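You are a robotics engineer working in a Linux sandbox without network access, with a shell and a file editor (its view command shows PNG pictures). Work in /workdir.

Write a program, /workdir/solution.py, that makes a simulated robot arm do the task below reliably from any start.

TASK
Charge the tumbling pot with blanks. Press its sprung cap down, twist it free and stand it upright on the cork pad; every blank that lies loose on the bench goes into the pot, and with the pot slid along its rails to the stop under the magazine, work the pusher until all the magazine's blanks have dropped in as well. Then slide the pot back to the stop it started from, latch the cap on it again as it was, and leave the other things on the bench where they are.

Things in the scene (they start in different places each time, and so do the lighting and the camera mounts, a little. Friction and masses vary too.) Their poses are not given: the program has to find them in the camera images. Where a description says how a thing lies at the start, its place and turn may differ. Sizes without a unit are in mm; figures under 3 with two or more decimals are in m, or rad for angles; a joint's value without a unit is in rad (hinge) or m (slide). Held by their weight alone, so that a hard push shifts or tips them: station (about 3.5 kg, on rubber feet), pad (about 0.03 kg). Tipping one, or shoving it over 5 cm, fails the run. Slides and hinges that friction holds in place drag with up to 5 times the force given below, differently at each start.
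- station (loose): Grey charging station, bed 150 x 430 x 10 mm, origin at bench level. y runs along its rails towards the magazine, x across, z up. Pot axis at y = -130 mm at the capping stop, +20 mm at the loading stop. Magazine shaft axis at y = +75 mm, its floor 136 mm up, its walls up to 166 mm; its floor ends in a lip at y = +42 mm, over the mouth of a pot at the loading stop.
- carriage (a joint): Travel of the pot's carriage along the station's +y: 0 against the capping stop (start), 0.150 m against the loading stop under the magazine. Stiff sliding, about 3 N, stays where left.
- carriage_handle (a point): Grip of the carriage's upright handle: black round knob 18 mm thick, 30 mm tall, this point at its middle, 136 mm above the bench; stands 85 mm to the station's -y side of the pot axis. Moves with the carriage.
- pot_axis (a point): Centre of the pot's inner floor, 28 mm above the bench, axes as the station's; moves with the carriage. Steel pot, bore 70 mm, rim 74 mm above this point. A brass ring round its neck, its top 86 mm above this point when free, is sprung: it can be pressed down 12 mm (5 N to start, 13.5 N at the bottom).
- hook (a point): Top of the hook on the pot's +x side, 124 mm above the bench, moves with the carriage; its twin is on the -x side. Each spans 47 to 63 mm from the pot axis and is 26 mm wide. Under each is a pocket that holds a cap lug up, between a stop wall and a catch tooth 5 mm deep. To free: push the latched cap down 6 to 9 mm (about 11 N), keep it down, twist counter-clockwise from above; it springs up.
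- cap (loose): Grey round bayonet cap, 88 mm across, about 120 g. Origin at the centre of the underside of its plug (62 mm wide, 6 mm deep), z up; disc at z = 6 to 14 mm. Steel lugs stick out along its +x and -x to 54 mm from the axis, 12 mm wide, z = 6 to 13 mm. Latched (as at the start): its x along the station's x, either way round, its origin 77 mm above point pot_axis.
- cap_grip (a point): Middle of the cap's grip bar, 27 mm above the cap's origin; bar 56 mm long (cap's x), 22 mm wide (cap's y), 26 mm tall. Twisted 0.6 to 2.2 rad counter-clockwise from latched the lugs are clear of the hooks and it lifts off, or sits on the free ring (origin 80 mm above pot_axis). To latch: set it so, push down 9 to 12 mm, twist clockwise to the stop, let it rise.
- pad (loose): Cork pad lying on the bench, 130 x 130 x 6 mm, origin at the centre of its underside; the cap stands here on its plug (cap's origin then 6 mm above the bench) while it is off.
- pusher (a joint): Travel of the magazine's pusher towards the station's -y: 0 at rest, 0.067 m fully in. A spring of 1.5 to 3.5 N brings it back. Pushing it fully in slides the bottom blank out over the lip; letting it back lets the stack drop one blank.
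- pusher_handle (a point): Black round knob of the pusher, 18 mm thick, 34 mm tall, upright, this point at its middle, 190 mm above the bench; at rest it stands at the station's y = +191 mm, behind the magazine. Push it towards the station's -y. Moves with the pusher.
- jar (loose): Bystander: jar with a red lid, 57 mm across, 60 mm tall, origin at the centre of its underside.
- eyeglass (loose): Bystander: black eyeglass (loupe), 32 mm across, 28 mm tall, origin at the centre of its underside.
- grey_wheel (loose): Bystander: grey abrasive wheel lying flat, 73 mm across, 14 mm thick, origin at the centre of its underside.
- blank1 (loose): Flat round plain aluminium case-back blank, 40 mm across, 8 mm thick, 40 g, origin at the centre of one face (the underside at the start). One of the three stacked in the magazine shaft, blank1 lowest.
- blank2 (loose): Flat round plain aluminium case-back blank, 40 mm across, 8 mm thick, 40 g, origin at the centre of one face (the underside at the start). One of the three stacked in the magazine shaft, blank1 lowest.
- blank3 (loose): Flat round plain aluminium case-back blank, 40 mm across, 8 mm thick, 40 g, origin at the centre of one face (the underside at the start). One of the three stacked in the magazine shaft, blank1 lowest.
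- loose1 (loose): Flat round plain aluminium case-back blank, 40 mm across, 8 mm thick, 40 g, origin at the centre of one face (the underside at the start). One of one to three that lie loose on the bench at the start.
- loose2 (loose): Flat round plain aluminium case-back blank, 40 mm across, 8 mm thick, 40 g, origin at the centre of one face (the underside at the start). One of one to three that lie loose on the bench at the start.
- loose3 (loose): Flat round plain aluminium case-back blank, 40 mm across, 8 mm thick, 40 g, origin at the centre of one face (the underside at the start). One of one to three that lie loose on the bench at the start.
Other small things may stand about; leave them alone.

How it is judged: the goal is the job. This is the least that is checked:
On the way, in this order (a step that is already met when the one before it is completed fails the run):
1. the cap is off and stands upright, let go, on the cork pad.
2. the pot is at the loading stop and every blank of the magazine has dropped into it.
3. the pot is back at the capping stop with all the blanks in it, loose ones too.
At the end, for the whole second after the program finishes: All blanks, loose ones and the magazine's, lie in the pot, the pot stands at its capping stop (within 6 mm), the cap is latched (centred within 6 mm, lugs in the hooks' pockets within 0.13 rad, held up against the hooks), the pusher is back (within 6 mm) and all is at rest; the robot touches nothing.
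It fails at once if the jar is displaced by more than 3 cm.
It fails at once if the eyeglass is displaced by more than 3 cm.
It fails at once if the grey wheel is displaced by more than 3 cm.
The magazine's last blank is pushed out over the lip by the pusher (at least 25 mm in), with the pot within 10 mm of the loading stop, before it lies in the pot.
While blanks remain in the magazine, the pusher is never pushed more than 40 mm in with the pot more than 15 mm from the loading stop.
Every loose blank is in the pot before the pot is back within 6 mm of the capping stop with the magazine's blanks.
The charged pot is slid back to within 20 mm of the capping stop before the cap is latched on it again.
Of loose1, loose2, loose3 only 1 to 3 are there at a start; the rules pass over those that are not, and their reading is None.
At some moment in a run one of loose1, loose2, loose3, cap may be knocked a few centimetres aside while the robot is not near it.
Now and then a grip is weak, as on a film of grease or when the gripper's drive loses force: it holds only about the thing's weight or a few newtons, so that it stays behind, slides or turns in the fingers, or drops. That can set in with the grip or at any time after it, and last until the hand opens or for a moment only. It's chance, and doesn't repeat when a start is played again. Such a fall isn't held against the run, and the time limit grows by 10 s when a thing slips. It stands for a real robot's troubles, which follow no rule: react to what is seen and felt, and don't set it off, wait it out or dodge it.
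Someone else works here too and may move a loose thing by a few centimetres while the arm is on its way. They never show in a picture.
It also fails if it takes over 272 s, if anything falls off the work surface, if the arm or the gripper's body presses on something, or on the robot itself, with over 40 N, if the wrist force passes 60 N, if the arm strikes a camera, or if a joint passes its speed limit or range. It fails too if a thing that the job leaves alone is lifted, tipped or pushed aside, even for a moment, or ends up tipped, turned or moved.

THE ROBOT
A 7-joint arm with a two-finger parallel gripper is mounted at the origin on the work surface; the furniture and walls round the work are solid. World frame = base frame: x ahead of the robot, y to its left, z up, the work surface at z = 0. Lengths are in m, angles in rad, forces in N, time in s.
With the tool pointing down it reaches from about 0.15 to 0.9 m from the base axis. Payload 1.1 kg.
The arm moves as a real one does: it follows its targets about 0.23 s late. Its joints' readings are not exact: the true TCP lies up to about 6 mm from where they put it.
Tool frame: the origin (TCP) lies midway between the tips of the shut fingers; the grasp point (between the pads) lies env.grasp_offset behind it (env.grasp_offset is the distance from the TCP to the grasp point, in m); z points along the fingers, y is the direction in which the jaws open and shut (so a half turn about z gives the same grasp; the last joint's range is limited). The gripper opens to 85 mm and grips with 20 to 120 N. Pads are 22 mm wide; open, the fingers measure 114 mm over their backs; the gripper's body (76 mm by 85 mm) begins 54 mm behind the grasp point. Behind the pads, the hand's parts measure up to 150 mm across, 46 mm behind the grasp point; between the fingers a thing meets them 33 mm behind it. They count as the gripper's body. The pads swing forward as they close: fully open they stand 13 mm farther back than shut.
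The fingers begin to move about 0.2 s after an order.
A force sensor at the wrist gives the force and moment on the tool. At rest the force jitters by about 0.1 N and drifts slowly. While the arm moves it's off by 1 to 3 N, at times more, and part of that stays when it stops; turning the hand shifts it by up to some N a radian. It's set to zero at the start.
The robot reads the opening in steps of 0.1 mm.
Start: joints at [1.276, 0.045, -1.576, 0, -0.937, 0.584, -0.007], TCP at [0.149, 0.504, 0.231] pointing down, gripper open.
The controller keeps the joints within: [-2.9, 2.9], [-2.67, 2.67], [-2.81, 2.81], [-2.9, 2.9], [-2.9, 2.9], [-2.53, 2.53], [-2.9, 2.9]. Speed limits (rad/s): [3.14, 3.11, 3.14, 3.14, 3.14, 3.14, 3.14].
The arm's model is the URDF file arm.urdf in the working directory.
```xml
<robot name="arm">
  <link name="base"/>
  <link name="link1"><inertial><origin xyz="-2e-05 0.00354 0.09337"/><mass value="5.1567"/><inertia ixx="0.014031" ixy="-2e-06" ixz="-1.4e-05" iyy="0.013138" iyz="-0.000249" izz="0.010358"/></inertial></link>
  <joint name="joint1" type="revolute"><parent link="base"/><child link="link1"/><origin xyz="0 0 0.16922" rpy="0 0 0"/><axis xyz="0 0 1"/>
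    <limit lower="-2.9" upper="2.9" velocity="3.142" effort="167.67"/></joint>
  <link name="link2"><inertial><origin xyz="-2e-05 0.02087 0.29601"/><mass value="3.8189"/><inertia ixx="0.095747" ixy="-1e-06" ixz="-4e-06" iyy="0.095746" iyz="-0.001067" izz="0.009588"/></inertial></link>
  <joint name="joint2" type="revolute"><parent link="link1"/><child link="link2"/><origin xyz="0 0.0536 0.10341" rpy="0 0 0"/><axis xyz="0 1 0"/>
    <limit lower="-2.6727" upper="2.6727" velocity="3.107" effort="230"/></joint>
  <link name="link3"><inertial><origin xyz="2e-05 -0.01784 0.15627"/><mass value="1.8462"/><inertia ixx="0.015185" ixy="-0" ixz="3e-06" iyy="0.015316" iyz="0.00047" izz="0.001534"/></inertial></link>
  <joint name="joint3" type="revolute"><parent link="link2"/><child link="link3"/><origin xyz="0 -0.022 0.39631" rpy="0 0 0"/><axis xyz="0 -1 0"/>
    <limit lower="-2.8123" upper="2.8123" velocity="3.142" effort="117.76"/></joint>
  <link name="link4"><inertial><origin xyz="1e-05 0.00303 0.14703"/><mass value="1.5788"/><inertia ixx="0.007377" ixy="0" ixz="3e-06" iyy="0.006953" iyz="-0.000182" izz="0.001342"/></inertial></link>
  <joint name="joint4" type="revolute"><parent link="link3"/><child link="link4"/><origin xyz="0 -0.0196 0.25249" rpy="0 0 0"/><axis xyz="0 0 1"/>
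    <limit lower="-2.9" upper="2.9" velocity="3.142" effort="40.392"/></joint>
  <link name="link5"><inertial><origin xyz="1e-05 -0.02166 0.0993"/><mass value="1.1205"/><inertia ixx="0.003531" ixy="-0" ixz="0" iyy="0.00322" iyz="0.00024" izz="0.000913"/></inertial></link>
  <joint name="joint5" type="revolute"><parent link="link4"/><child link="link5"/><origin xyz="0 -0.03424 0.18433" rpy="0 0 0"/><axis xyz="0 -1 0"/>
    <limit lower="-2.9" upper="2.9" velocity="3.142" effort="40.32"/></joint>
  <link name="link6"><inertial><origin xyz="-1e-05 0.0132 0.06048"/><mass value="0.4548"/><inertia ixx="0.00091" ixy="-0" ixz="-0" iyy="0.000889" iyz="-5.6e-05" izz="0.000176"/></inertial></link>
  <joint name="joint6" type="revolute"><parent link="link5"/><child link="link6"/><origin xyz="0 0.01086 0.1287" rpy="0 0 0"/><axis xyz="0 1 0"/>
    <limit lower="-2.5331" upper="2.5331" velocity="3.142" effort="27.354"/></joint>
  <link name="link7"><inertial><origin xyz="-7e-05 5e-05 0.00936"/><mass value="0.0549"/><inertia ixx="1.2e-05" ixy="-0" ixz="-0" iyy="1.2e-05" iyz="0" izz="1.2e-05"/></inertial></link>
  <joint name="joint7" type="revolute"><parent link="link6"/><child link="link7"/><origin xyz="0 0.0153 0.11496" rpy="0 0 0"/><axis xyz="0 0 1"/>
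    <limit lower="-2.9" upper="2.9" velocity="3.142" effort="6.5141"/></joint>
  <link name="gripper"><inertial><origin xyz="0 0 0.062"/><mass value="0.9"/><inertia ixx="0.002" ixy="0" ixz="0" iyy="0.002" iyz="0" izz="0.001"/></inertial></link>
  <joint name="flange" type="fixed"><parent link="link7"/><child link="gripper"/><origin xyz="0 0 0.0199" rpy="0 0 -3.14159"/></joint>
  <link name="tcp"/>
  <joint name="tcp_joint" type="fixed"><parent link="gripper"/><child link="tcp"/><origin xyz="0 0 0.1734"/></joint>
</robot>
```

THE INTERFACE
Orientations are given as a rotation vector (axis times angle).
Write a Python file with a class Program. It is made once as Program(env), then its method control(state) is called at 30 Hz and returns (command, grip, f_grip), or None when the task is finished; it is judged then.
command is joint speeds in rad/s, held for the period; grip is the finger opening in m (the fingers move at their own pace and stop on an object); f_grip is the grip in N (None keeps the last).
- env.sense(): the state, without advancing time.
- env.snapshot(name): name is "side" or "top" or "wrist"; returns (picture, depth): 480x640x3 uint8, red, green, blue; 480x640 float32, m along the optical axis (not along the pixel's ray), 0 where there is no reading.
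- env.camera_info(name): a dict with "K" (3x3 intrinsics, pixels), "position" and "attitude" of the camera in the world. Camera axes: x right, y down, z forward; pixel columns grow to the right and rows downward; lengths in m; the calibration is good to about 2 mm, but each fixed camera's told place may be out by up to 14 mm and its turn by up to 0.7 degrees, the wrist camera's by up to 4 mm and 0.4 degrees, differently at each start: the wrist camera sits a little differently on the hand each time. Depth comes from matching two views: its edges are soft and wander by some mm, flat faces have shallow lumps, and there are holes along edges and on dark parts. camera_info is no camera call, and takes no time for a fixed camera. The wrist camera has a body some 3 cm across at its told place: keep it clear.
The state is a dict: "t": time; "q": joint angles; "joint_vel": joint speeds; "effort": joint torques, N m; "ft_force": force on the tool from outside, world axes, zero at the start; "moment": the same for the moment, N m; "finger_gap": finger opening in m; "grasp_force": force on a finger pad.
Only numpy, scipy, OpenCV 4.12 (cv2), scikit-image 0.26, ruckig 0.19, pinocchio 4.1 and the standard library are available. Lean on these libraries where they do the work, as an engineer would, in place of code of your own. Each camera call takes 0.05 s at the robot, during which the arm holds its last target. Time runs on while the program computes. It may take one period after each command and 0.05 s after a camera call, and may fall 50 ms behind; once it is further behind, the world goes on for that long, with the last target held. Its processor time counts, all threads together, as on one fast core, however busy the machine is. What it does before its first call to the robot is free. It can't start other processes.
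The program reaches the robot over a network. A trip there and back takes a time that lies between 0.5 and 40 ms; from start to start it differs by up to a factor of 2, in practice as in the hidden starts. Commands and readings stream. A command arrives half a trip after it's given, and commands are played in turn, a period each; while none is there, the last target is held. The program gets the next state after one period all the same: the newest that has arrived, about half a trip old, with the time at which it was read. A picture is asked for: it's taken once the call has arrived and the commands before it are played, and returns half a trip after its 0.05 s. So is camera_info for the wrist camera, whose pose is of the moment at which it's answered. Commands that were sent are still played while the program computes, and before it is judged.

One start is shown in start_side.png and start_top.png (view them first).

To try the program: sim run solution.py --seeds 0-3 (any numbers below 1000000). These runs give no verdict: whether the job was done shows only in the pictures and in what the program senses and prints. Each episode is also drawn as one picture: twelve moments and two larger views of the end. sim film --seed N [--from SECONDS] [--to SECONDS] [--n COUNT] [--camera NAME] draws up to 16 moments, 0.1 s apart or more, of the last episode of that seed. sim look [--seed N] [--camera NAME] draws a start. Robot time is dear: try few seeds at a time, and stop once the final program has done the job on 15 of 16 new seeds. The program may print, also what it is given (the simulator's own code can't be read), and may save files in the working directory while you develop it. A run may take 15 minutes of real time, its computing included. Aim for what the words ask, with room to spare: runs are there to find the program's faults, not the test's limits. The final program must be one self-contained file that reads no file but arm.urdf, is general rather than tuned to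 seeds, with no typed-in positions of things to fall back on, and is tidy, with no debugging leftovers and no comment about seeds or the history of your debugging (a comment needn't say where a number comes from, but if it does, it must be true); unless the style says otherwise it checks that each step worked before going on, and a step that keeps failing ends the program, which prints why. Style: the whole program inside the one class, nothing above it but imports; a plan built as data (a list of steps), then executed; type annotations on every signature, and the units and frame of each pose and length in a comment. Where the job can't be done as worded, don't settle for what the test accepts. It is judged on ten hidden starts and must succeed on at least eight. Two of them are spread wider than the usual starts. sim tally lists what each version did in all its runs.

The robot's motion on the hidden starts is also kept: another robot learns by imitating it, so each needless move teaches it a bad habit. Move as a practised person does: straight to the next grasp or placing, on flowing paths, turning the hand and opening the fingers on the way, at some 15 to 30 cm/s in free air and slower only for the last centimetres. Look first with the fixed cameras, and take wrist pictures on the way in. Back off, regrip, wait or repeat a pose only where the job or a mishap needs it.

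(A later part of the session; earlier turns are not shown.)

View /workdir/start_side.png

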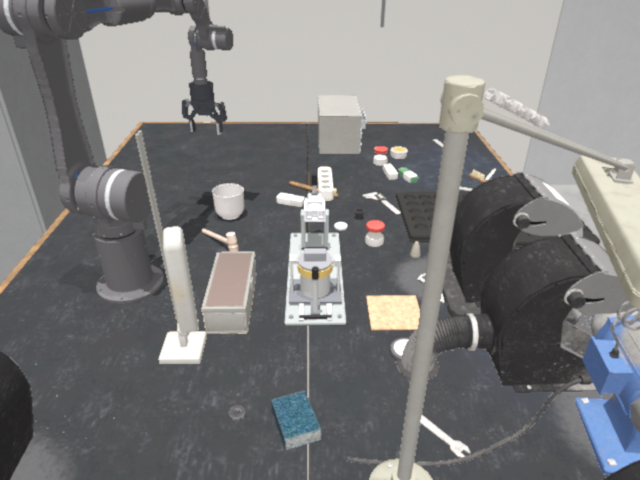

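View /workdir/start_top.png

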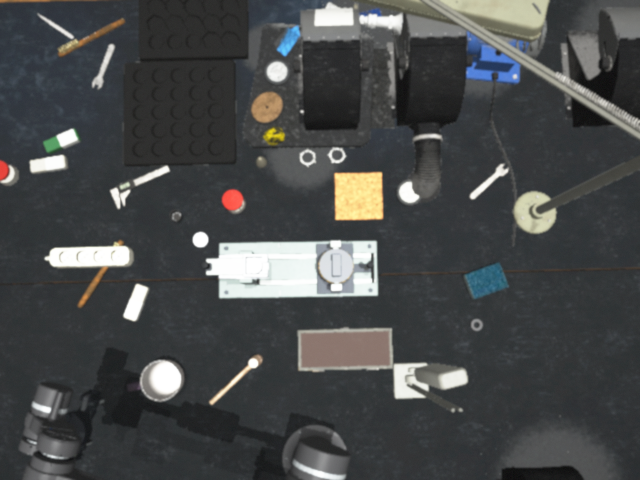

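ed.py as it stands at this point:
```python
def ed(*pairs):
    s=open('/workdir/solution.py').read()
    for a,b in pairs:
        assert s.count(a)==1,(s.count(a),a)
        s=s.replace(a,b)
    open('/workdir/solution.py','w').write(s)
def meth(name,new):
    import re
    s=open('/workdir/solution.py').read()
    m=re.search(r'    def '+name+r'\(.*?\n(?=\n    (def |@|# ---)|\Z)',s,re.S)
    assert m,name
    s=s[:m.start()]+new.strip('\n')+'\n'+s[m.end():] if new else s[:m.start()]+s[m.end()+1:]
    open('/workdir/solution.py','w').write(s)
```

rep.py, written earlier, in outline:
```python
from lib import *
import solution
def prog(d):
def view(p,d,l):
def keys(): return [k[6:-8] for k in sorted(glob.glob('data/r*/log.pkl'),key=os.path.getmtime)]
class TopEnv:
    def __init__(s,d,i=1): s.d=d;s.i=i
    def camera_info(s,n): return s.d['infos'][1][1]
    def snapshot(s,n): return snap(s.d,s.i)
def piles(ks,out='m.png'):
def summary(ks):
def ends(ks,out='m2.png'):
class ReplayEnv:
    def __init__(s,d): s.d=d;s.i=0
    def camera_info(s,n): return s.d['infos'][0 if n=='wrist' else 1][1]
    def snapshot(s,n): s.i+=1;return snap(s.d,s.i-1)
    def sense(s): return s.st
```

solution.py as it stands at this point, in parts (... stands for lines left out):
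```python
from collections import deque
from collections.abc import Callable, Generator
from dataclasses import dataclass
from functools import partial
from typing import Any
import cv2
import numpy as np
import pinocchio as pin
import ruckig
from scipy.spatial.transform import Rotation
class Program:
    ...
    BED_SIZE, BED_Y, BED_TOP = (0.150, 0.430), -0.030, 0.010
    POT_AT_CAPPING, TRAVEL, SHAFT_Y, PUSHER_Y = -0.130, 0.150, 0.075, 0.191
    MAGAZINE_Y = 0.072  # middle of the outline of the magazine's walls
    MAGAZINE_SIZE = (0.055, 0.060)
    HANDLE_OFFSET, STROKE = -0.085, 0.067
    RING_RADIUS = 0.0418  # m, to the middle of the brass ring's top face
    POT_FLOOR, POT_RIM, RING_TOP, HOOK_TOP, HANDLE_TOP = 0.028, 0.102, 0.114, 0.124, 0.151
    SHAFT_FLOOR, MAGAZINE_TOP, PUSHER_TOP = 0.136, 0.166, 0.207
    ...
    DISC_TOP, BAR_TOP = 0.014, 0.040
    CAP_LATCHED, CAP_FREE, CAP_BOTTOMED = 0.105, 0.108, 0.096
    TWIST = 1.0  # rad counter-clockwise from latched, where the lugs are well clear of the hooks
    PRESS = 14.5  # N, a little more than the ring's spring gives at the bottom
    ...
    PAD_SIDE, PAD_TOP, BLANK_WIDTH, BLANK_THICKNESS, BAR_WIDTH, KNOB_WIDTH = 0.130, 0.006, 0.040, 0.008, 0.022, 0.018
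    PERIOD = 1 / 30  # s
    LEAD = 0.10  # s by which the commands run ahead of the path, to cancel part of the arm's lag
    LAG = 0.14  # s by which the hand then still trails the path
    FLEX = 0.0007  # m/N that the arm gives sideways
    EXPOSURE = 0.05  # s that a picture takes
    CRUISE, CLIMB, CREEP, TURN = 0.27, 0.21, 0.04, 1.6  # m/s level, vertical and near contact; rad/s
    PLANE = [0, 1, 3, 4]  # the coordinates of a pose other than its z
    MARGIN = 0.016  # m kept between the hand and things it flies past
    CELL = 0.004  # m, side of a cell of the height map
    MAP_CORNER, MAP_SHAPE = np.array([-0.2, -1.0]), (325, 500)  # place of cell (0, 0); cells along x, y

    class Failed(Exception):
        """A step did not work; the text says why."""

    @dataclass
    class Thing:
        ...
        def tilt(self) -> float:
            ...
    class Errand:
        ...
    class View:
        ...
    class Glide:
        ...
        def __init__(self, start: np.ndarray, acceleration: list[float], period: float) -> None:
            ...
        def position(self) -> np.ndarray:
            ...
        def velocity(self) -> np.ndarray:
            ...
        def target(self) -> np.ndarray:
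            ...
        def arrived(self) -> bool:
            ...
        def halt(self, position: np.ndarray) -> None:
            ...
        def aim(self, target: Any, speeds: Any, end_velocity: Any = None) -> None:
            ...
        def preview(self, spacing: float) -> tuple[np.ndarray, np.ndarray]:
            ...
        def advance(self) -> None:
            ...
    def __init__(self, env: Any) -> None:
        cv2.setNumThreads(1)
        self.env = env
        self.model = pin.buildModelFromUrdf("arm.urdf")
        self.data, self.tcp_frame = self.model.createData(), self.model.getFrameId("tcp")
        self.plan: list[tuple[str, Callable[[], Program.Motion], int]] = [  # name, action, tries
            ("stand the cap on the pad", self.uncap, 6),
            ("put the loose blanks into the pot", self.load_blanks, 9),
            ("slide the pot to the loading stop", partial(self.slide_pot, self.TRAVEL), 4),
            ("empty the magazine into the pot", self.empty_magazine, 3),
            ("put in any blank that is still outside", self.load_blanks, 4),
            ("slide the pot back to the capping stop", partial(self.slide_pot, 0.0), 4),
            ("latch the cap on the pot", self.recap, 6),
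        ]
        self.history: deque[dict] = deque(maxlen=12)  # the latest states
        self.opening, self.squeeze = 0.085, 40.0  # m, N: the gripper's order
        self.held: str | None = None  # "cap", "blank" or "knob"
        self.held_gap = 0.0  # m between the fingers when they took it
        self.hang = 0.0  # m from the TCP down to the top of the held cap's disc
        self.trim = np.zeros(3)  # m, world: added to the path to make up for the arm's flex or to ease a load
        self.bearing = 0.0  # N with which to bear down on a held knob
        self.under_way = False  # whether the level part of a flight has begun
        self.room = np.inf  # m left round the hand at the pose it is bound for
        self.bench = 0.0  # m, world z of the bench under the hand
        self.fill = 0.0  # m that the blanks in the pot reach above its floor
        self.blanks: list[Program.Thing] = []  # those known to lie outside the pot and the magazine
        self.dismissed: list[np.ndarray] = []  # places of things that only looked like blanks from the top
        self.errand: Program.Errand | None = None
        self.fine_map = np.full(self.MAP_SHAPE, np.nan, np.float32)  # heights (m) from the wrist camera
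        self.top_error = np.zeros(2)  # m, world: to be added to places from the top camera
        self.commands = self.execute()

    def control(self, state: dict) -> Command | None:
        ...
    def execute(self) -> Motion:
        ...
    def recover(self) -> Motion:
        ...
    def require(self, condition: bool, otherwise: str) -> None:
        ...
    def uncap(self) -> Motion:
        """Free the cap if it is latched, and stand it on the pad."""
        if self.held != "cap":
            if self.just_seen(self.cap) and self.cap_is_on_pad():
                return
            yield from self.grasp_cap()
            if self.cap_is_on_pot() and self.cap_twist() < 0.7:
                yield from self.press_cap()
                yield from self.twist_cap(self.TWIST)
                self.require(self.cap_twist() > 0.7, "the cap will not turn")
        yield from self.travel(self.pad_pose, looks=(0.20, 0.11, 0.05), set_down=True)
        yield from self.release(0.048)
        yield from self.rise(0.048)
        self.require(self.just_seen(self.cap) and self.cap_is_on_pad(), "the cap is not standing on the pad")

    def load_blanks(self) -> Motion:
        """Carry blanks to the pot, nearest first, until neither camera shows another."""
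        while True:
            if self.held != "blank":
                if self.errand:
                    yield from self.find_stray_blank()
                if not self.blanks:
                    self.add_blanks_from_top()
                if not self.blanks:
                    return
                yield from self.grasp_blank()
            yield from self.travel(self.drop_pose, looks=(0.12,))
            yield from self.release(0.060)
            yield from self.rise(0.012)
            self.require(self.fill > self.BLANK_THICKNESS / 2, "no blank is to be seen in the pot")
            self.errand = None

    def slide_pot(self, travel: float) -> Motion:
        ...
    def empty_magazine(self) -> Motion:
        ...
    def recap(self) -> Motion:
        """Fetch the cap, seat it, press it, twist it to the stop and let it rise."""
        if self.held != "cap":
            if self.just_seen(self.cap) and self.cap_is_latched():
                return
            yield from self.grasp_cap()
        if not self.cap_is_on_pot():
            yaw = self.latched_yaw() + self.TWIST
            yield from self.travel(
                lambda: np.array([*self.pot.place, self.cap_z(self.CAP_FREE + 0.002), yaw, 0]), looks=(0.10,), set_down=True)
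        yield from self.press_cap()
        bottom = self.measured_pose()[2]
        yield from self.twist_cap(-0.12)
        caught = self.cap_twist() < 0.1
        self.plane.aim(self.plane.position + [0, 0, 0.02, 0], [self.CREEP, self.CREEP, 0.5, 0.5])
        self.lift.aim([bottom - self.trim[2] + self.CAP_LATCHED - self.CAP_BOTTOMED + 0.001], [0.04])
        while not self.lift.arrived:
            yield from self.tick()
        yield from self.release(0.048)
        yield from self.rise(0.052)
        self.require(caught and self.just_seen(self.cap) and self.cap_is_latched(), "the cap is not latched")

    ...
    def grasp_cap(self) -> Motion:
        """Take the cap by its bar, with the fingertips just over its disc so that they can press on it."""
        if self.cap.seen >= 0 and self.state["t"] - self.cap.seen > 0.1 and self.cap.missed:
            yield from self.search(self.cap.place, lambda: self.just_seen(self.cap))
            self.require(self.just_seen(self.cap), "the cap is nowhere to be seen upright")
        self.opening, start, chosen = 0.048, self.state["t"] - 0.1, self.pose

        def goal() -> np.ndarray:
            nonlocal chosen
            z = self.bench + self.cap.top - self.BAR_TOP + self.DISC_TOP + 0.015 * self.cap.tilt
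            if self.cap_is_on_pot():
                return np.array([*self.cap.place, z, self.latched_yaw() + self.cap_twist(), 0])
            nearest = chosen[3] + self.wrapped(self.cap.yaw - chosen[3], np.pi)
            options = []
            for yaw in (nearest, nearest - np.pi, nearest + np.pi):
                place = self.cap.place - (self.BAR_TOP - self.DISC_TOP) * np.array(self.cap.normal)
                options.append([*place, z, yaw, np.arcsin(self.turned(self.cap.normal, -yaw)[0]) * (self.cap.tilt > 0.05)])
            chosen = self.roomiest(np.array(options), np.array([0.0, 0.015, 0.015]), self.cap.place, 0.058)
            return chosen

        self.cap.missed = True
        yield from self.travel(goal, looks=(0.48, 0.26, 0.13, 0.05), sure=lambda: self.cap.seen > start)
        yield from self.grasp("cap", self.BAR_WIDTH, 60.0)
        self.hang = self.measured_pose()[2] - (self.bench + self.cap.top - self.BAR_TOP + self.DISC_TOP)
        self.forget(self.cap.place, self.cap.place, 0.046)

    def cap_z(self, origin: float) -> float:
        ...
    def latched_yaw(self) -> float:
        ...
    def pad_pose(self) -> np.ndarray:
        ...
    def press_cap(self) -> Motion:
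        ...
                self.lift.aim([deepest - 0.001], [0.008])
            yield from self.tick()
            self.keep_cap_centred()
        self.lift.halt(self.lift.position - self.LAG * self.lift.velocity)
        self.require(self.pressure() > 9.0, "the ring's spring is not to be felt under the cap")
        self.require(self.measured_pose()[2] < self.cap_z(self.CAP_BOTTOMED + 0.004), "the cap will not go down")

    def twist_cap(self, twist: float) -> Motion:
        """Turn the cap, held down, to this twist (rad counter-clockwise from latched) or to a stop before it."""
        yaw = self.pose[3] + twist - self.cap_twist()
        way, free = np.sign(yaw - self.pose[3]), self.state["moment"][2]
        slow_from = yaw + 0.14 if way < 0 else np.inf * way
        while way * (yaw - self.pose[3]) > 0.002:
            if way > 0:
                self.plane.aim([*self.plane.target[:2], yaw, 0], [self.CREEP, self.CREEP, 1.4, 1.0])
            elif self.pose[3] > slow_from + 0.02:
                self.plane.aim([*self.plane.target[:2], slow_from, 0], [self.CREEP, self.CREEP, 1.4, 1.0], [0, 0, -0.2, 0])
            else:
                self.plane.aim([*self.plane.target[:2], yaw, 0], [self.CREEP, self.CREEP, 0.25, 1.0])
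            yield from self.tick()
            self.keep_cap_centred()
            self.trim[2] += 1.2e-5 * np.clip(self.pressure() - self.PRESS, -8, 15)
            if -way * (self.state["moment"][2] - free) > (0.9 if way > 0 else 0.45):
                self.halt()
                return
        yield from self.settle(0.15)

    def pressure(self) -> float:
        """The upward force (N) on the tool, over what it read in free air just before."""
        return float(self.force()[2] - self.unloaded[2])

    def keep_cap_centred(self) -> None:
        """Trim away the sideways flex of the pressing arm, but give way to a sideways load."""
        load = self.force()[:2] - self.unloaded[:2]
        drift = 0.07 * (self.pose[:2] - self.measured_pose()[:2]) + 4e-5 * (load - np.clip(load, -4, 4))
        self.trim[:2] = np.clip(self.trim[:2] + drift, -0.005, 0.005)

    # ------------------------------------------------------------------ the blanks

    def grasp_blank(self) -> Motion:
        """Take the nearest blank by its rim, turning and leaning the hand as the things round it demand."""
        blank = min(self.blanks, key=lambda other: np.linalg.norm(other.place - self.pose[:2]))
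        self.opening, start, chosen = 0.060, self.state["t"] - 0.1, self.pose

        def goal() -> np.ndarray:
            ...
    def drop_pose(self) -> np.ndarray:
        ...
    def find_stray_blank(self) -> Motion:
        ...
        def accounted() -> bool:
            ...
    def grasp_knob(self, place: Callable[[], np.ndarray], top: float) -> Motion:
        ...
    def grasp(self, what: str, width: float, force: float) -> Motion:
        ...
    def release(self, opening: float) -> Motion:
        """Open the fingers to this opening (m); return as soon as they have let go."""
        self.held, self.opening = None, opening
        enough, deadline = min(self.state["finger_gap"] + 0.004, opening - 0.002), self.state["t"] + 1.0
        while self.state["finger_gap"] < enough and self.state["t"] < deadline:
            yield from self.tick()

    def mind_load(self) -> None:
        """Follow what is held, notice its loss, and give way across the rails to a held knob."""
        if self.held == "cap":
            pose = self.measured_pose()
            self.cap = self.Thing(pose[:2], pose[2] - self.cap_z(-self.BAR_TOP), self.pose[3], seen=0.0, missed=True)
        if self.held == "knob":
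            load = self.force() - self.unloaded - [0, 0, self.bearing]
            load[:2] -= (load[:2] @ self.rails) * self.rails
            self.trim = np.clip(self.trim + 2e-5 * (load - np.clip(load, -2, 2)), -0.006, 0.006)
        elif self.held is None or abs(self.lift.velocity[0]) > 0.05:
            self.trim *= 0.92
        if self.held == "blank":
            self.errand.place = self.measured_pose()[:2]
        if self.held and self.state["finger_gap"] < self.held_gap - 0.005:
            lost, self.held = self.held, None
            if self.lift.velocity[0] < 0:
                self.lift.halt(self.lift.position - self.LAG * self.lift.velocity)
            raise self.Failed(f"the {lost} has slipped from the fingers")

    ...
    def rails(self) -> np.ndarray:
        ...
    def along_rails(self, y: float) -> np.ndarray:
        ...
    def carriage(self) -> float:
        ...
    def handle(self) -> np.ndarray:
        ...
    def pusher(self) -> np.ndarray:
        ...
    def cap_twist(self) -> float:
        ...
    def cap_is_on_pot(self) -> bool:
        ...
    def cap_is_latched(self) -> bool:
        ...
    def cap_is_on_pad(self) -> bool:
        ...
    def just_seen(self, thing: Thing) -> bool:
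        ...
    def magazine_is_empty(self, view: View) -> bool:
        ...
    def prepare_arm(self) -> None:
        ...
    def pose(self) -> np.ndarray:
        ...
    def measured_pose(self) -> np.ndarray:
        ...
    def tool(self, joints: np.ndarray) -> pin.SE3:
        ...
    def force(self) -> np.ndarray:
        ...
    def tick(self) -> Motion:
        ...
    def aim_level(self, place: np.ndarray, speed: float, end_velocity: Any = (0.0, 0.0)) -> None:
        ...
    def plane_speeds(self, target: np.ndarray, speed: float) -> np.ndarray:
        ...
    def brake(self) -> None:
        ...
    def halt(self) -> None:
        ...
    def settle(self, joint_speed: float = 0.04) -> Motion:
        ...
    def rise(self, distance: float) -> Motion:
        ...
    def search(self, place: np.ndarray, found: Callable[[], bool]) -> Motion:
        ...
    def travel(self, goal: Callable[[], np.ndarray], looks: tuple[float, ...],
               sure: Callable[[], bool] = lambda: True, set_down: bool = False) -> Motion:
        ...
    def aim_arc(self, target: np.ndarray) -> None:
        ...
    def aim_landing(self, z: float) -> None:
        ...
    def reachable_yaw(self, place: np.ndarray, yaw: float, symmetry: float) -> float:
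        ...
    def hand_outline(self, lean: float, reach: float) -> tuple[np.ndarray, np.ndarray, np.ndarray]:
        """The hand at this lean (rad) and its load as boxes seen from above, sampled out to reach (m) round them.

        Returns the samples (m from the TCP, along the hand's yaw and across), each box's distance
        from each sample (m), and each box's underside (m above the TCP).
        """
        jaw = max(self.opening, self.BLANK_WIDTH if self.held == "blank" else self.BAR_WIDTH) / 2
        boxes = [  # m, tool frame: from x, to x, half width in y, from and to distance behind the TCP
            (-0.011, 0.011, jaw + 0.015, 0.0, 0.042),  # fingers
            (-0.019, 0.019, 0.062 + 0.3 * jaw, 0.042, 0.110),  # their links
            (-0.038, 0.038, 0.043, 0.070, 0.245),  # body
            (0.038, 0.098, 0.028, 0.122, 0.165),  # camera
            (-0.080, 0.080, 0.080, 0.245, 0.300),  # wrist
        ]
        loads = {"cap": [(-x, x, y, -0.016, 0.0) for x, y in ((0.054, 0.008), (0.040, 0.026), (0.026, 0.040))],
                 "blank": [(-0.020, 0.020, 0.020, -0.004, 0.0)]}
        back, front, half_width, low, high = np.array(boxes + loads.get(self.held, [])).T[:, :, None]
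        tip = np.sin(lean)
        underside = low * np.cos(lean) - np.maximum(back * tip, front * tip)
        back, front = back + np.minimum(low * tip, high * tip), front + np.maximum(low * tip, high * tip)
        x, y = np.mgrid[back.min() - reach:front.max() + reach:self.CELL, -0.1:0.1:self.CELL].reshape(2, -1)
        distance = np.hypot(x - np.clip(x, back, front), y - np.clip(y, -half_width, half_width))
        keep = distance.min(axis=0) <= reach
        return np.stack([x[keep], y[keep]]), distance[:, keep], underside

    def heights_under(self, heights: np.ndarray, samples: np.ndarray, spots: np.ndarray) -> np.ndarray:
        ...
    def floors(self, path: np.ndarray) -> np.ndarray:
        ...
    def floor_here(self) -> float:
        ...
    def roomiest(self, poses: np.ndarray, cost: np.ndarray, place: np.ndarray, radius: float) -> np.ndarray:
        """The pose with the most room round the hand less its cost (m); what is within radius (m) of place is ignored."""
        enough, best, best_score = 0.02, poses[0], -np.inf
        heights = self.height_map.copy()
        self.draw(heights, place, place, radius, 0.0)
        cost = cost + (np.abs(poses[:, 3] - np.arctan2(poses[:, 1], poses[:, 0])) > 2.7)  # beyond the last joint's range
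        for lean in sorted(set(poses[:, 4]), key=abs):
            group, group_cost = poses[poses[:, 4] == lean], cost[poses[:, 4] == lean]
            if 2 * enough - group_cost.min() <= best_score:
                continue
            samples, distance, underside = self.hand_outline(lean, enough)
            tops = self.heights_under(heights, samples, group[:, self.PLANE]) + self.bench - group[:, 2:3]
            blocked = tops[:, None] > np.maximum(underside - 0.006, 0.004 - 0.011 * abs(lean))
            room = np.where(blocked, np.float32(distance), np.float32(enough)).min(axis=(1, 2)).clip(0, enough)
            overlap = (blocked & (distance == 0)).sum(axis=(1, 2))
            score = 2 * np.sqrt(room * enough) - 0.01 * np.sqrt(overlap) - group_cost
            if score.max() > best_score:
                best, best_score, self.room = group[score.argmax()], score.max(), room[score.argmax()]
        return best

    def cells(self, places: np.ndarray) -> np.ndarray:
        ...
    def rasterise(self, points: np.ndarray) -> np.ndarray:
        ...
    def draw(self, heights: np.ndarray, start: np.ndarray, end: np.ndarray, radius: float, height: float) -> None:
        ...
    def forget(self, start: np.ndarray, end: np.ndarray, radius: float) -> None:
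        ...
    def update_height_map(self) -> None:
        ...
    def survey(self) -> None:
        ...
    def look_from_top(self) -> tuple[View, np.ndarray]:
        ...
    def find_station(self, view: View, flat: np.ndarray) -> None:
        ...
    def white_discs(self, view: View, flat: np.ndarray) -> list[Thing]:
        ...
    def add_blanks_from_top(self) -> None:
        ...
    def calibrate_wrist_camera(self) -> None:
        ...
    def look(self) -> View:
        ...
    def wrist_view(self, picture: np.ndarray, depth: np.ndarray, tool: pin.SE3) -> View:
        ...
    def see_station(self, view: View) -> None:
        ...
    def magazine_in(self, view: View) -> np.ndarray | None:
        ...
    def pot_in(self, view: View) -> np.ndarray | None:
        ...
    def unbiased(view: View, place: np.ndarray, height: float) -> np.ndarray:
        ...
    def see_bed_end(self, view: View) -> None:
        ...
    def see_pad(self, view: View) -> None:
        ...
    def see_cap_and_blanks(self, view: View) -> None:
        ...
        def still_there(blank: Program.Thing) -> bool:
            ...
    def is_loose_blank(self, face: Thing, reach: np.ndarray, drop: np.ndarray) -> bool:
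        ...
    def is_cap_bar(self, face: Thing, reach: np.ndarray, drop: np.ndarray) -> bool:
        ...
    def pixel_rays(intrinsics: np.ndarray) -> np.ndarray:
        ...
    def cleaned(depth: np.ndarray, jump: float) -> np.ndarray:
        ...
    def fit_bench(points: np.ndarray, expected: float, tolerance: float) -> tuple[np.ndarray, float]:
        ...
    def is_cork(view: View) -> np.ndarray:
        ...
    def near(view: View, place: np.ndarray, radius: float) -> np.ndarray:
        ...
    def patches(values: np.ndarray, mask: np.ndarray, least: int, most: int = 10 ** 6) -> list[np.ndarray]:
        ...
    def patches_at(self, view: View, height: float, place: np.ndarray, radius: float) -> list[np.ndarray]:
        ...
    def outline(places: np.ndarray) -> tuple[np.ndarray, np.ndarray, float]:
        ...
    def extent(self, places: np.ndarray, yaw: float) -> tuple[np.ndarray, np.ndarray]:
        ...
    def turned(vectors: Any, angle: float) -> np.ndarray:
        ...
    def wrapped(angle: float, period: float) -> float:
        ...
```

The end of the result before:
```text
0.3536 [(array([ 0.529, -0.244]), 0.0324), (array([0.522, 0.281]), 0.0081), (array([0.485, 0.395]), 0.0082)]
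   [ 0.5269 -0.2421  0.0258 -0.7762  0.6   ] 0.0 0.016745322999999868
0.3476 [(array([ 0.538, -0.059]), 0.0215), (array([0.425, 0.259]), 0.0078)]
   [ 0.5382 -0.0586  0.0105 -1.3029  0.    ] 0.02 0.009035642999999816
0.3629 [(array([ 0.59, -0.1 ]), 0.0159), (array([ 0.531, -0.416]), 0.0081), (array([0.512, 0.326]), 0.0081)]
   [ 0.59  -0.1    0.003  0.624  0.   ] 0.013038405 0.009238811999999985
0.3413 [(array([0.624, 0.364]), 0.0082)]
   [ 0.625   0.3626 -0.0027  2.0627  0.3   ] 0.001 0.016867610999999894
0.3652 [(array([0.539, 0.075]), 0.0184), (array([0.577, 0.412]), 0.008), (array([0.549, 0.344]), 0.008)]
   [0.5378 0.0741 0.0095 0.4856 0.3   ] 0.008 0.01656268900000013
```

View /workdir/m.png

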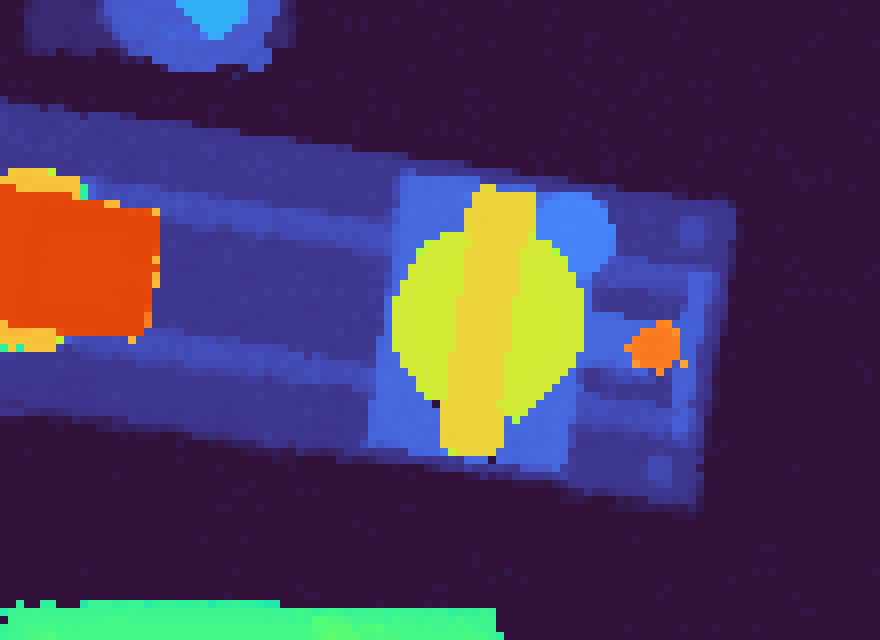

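```bash
cd /workdir; cat > e7.py <<'E'
from ed import *
meth('load_blanks','''
    def load_blanks(self, last_chance: bool) -> Motion:
        """Carry blanks to the pot, nearest first, until neither camera shows another.

        Unless this is the last chance, one that is hemmed in is left until the carriage has moved.
        """
        while True:
            if self.held != "blank":
                if self.errand:
                    yield from self.find_stray_blank()
                if not self.blanks:
                    self.add_blanks_from_top()
                self.opening = 0.060
                by_distance = sorted(self.blanks, key=lambda other: np.linalg.norm(other.place - self.pose[:2]))
                blank = next(filter(self.can_be_grasped, by_distance), None)
                if blank is None:
                    self.require(not (last_chance and self.blanks), "a blank lies where the hand has no room")
                    return
                yield from self.grasp_blank(blank)
            yield from self.travel(self.drop_pose, looks=(0.12,))
            yield from self.release(0.060)
            yield from self.rise(0.012)
            self.require(self.fill > self.BLANK_THICKNESS / 2, "no blank is to be seen in the pot")
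            self.errand = None
''')
meth('grasp_blank','''
    def blank_pose(self, blank: Thing, planned: np.ndarray) -> np.ndarray:
        """The pose that takes a blank by its rim, turned and leaning from the planned pose as the things round it demand."""
        turn, lean = (grid.ravel() for grid in np.meshgrid(np.arange(-13, 14) * np.pi / 10, np.arange(-4, 5) * 0.15))
        yaw = planned[3] + turn
        ahead = np.column_stack([np.cos(yaw), np.sin(yaw)])
        z = self.bench + blank.top - self.BLANK_THICKNESS + 0.001 + 0.0095 * np.abs(lean)
        options = np.column_stack([blank.place - 0.005 * lean[:, None] * ahead, z, yaw, lean])
        askew = np.abs(ahead @ self.turned(blank.normal, np.pi / 2))  # the blank's slope from jaw to jaw
        late_change = (np.linalg.norm(blank.place - self.pose[:2]) < 0.08) * ((turn != 0) | (lean != planned[4]))
        cost = 0.005 * np.abs(turn) + 0.04 * np.abs(lean) + 0.06 * askew + 0.014 * late_change
        return self.roomiest(options, cost, blank.place, 0.025)

    def can_be_grasped(self, blank: Thing) -> bool:
        """False for a blank that the wrist camera has seen hemmed in."""
        self.blank_pose(blank, self.pose)
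        return blank.seen < 0 or self.room > self.NO_ROOM

    def grasp_blank(self, blank: Thing) -> Motion:
        """Take a blank, following it if it is moved."""
        start, planned = self.state["t"] - 0.1, self.pose

        def goal() -> np.ndarray:
            nonlocal blank, planned
            nearest = min(self.blanks, key=lambda other: np.linalg.norm(other.place - blank.place), default=blank)
            if np.linalg.norm(nearest.place - blank.place) < 0.12:
                blank = nearest
            planned = self.blank_pose(blank, planned)
            self.require(blank.seen < 0 or self.room > self.NO_ROOM, "there is no room for the hand round the blank")
            return planned

        try:
            yield from self.travel(goal, looks=(0.22, 0.11, 0.04), sure=lambda: blank.seen > start)
        except self.Failed:
            if blank.seen < start and np.linalg.norm(blank.place - self.pose[:2]) < 0.04:
                self.dismissed.append(blank.place)
                self.blanks = [other for other in self.blanks if other is not blank]
            raise
        self.blanks = [other for other in self.blanks if other is not blank]
        self.errand = self.Errand(blank.place, [other.place for other in self.blanks], self.fill)
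        yield from self.grasp("blank", self.BLANK_WIDTH, 35.0)
''')
meth('twist_cap','''
    def twist_cap(self, twist: float) -> Motion:
        """Turn the cap, held down, to this twist (rad counter-clockwise from latched) or to a stop before it."""
        place, yaw = self.plane.target[:2], self.pose[3] + twist - self.cap_twist()
        way, free, friction = np.sign(yaw - self.pose[3]), self.state["moment"][2], 0.2
        feel_from = yaw + 0.14 if way < 0 else np.inf  # clockwise, the last part is turned slowly
        while way * (yaw - self.pose[3]) > 0.002:
            feeling = way < 0 and self.pose[3] < feel_from + 0.02
            if way < 0 and not feeling:
                self.plane.aim([*place, feel_from, 0], [self.CREEP, self.CREEP, 1.4, 1.0], [0, 0, -0.2, 0])
            else:
                self.plane.aim([*place, yaw, 0], [self.CREEP, self.CREEP, 0.25 if feeling else 1.4, 1.0])
            yield from self.tick()
            self.keep_cap_centred()
            self.trim[2] += 1.2e-5 * np.clip(self.pressure() - self.PRESS, -8, 15)
            torque = -way * (self.state["moment"][2] - free)  # N m against the turn
            if torque > (friction + 0.25 if feeling else 1.0):
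                self.halt()
                return
            friction += 0.2 * (torque - friction) * (not feeling)
        yield from self.settle(0.15)
''')
ed(("self.load_blanks, 9)","partial(self.load_blanks, False), 9)"),("self.load_blanks, 4)","partial(self.load_blanks, True), 4)"),
("""            overlap = (blocked & (distance == 0)).sum(axis=(1, 2))
            score = 2 * np.sqrt(room * enough) - 0.01 * np.sqrt(overlap) - group_cost
            if score.max() > best_score:
                best, best_score, self.room = group[score.argmax()], score.max(), room[score.argmax()]
""","""            overlap = 0.001 * np.sqrt((blocked & (distance == 0)).sum(axis=(1, 2)))  # m, roughly its depth
            score = 2 * np.sqrt(room * enough) - 10 * overlap - group_cost
            if score.max() > best_score:
                best, best_score, self.room = group[score.argmax()], score.max(), (room - overlap)[score.argmax()]
"""),
("    CELL = 0.004","    NO_ROOM = -0.003  # m of room (an overlap) that the height map's coarseness can no longer explain\n    CELL = 0.004"),
("""            (-0.019, 0.019, 0.062 + 0.3 * jaw, 0.042, 0.110),  # their links
""","""            (-0.019, 0.019, 0.044 + 0.75 * jaw, 0.042, 0.062),  # their knuckles
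            (-0.019, 0.019, 0.062 + 0.3 * jaw, 0.062, 0.110),  # their links
"""),
("""        if self.cap.seen >= 0 and self.state["t"] - self.cap.seen > 0.1 and self.cap.missed:
            yield from self.search(self.cap.place, lambda: self.just_seen(self.cap))
            self.require(self.just_seen(self.cap), "the cap is nowhere to be seen upright")
""","""        yield from self.search(self.cap.place, lambda: not self.cap.missed)
        self.require(not self.cap.missed, "the cap is nowhere to be seen upright")
"""),
("self.pose[3], seen=0.0, missed=True)","self.pose[3], missed=True)"),
("        caught = self.cap_twist() < 0.1\n",""),("self.require(caught and self","self.require(self"),
("""        self.held, self.opening = None, opening
        enough, deadline = min(self.state["finger_gap"] + 0.004, opening - 0.002), self.state["t"] + 1.0
""","""        gap, deadline = self.state["finger_gap"], self.state["t"] + 1.0
        self.opening = min(max(opening, gap + 0.008 * bool(self.held)), 0.085)
        self.held, enough = None, min(gap + 0.004, self.opening - 0.002)
"""),
('"""Open the fingers to this opening (m); return','"""Open the fingers to at least this opening (m); return'),
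)
E
python e7.py; python - <<'E'
import solution,numpy as np,ruckig
G=solution.Program.Glide;r=np.random.default_rng(0);err=0;n=0
for trial in range(1500):
    g=G(np.array([.5,0,0,0.]),[.8,.8,5,2],1/30);t=np.array([.5,0,0,0.])
    for k in range(200):
        u=r.random()
        if u<.03: t=np.array([.5,0,0,0])+r.uniform(-1,1,4)*[.2,.4,2,.3]*(r.random(4)<.8)
        elif u<.15: t=t+r.normal(0,1,4)*[1e-3,1e-3,1e-2,0]*10**r.uniform(-4,0)
        try:
            n+=1
            g.aim(t,[.27*r.choice([.4,1]),.27,1.6,.8]) if u<.15 else None
            g.preview(.3)
            if u>.9: g.aim(g.position+.25*g.velocity,g.input.max_velocity)
            g.advance()
        except Exception as e: err+=1;last=str(e)[:100];break
print(n,err,err and last)
E
for s in $(seq 100 147); do sim look --seed $s --camera top | sed 's/picture: //' ; done > looks.txt; python - <<'E'
from rep import *
d=load('0.3638');ims=[];p=solution.Program(TopEnv(d));p.state={'t':0};_,flat=p.look_from_top()
for s,f in enumerate(open('looks.txt').read().split()):
    im=cv2.imread(f);hsv=cv2.cvtColor(im,cv2.COLOR_BGR2HSV);v=p.View(np.dstack([flat,flat[...,0]*0]),hsv,None,0,None)
    def px(pl): return np.unravel_index(np.argmin(np.linalg.norm(flat-pl,axis=2)),(480,640))[::-1]
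    try: p.find_station(v,flat);cv2.line(im,px(p.along_rails(-.245)),px(p.along_rails(.185)),(255,0,0),1)
    except Exception as e: print(s,e)
    cork=[cv2.minAreaRect(a) for a in p.patches(flat,p.is_cork(v),200)];cork=[r for r in cork if .09<min(r[1]) and max(r[1])<.15]
    for c in cork: cv2.circle(im,px(np.array(c[0])),4,(255,0,0),-1)
    for b in p.white_discs(v,flat): cv2.circle(im,px(b.place),12,(0,255,0),2)
    im=cv2.resize(im[130:350,110:500],None,fx=.8,fy=.8);cv2.putText(im,str(100+s),(3,15),0,.5,(0,255,255));ims.append(im)
cv2.imwrite('m.png',np.vstack([np.hstack(ims[i:i+6]) for i in range(0,48,6)]))
E
```

View /workdir/m.png

```text
297059 33 
[ruckig] error in step 2 in dof: 2 for t sync: 0.053562 input: 
inp.synchronization = Synchronizati
```

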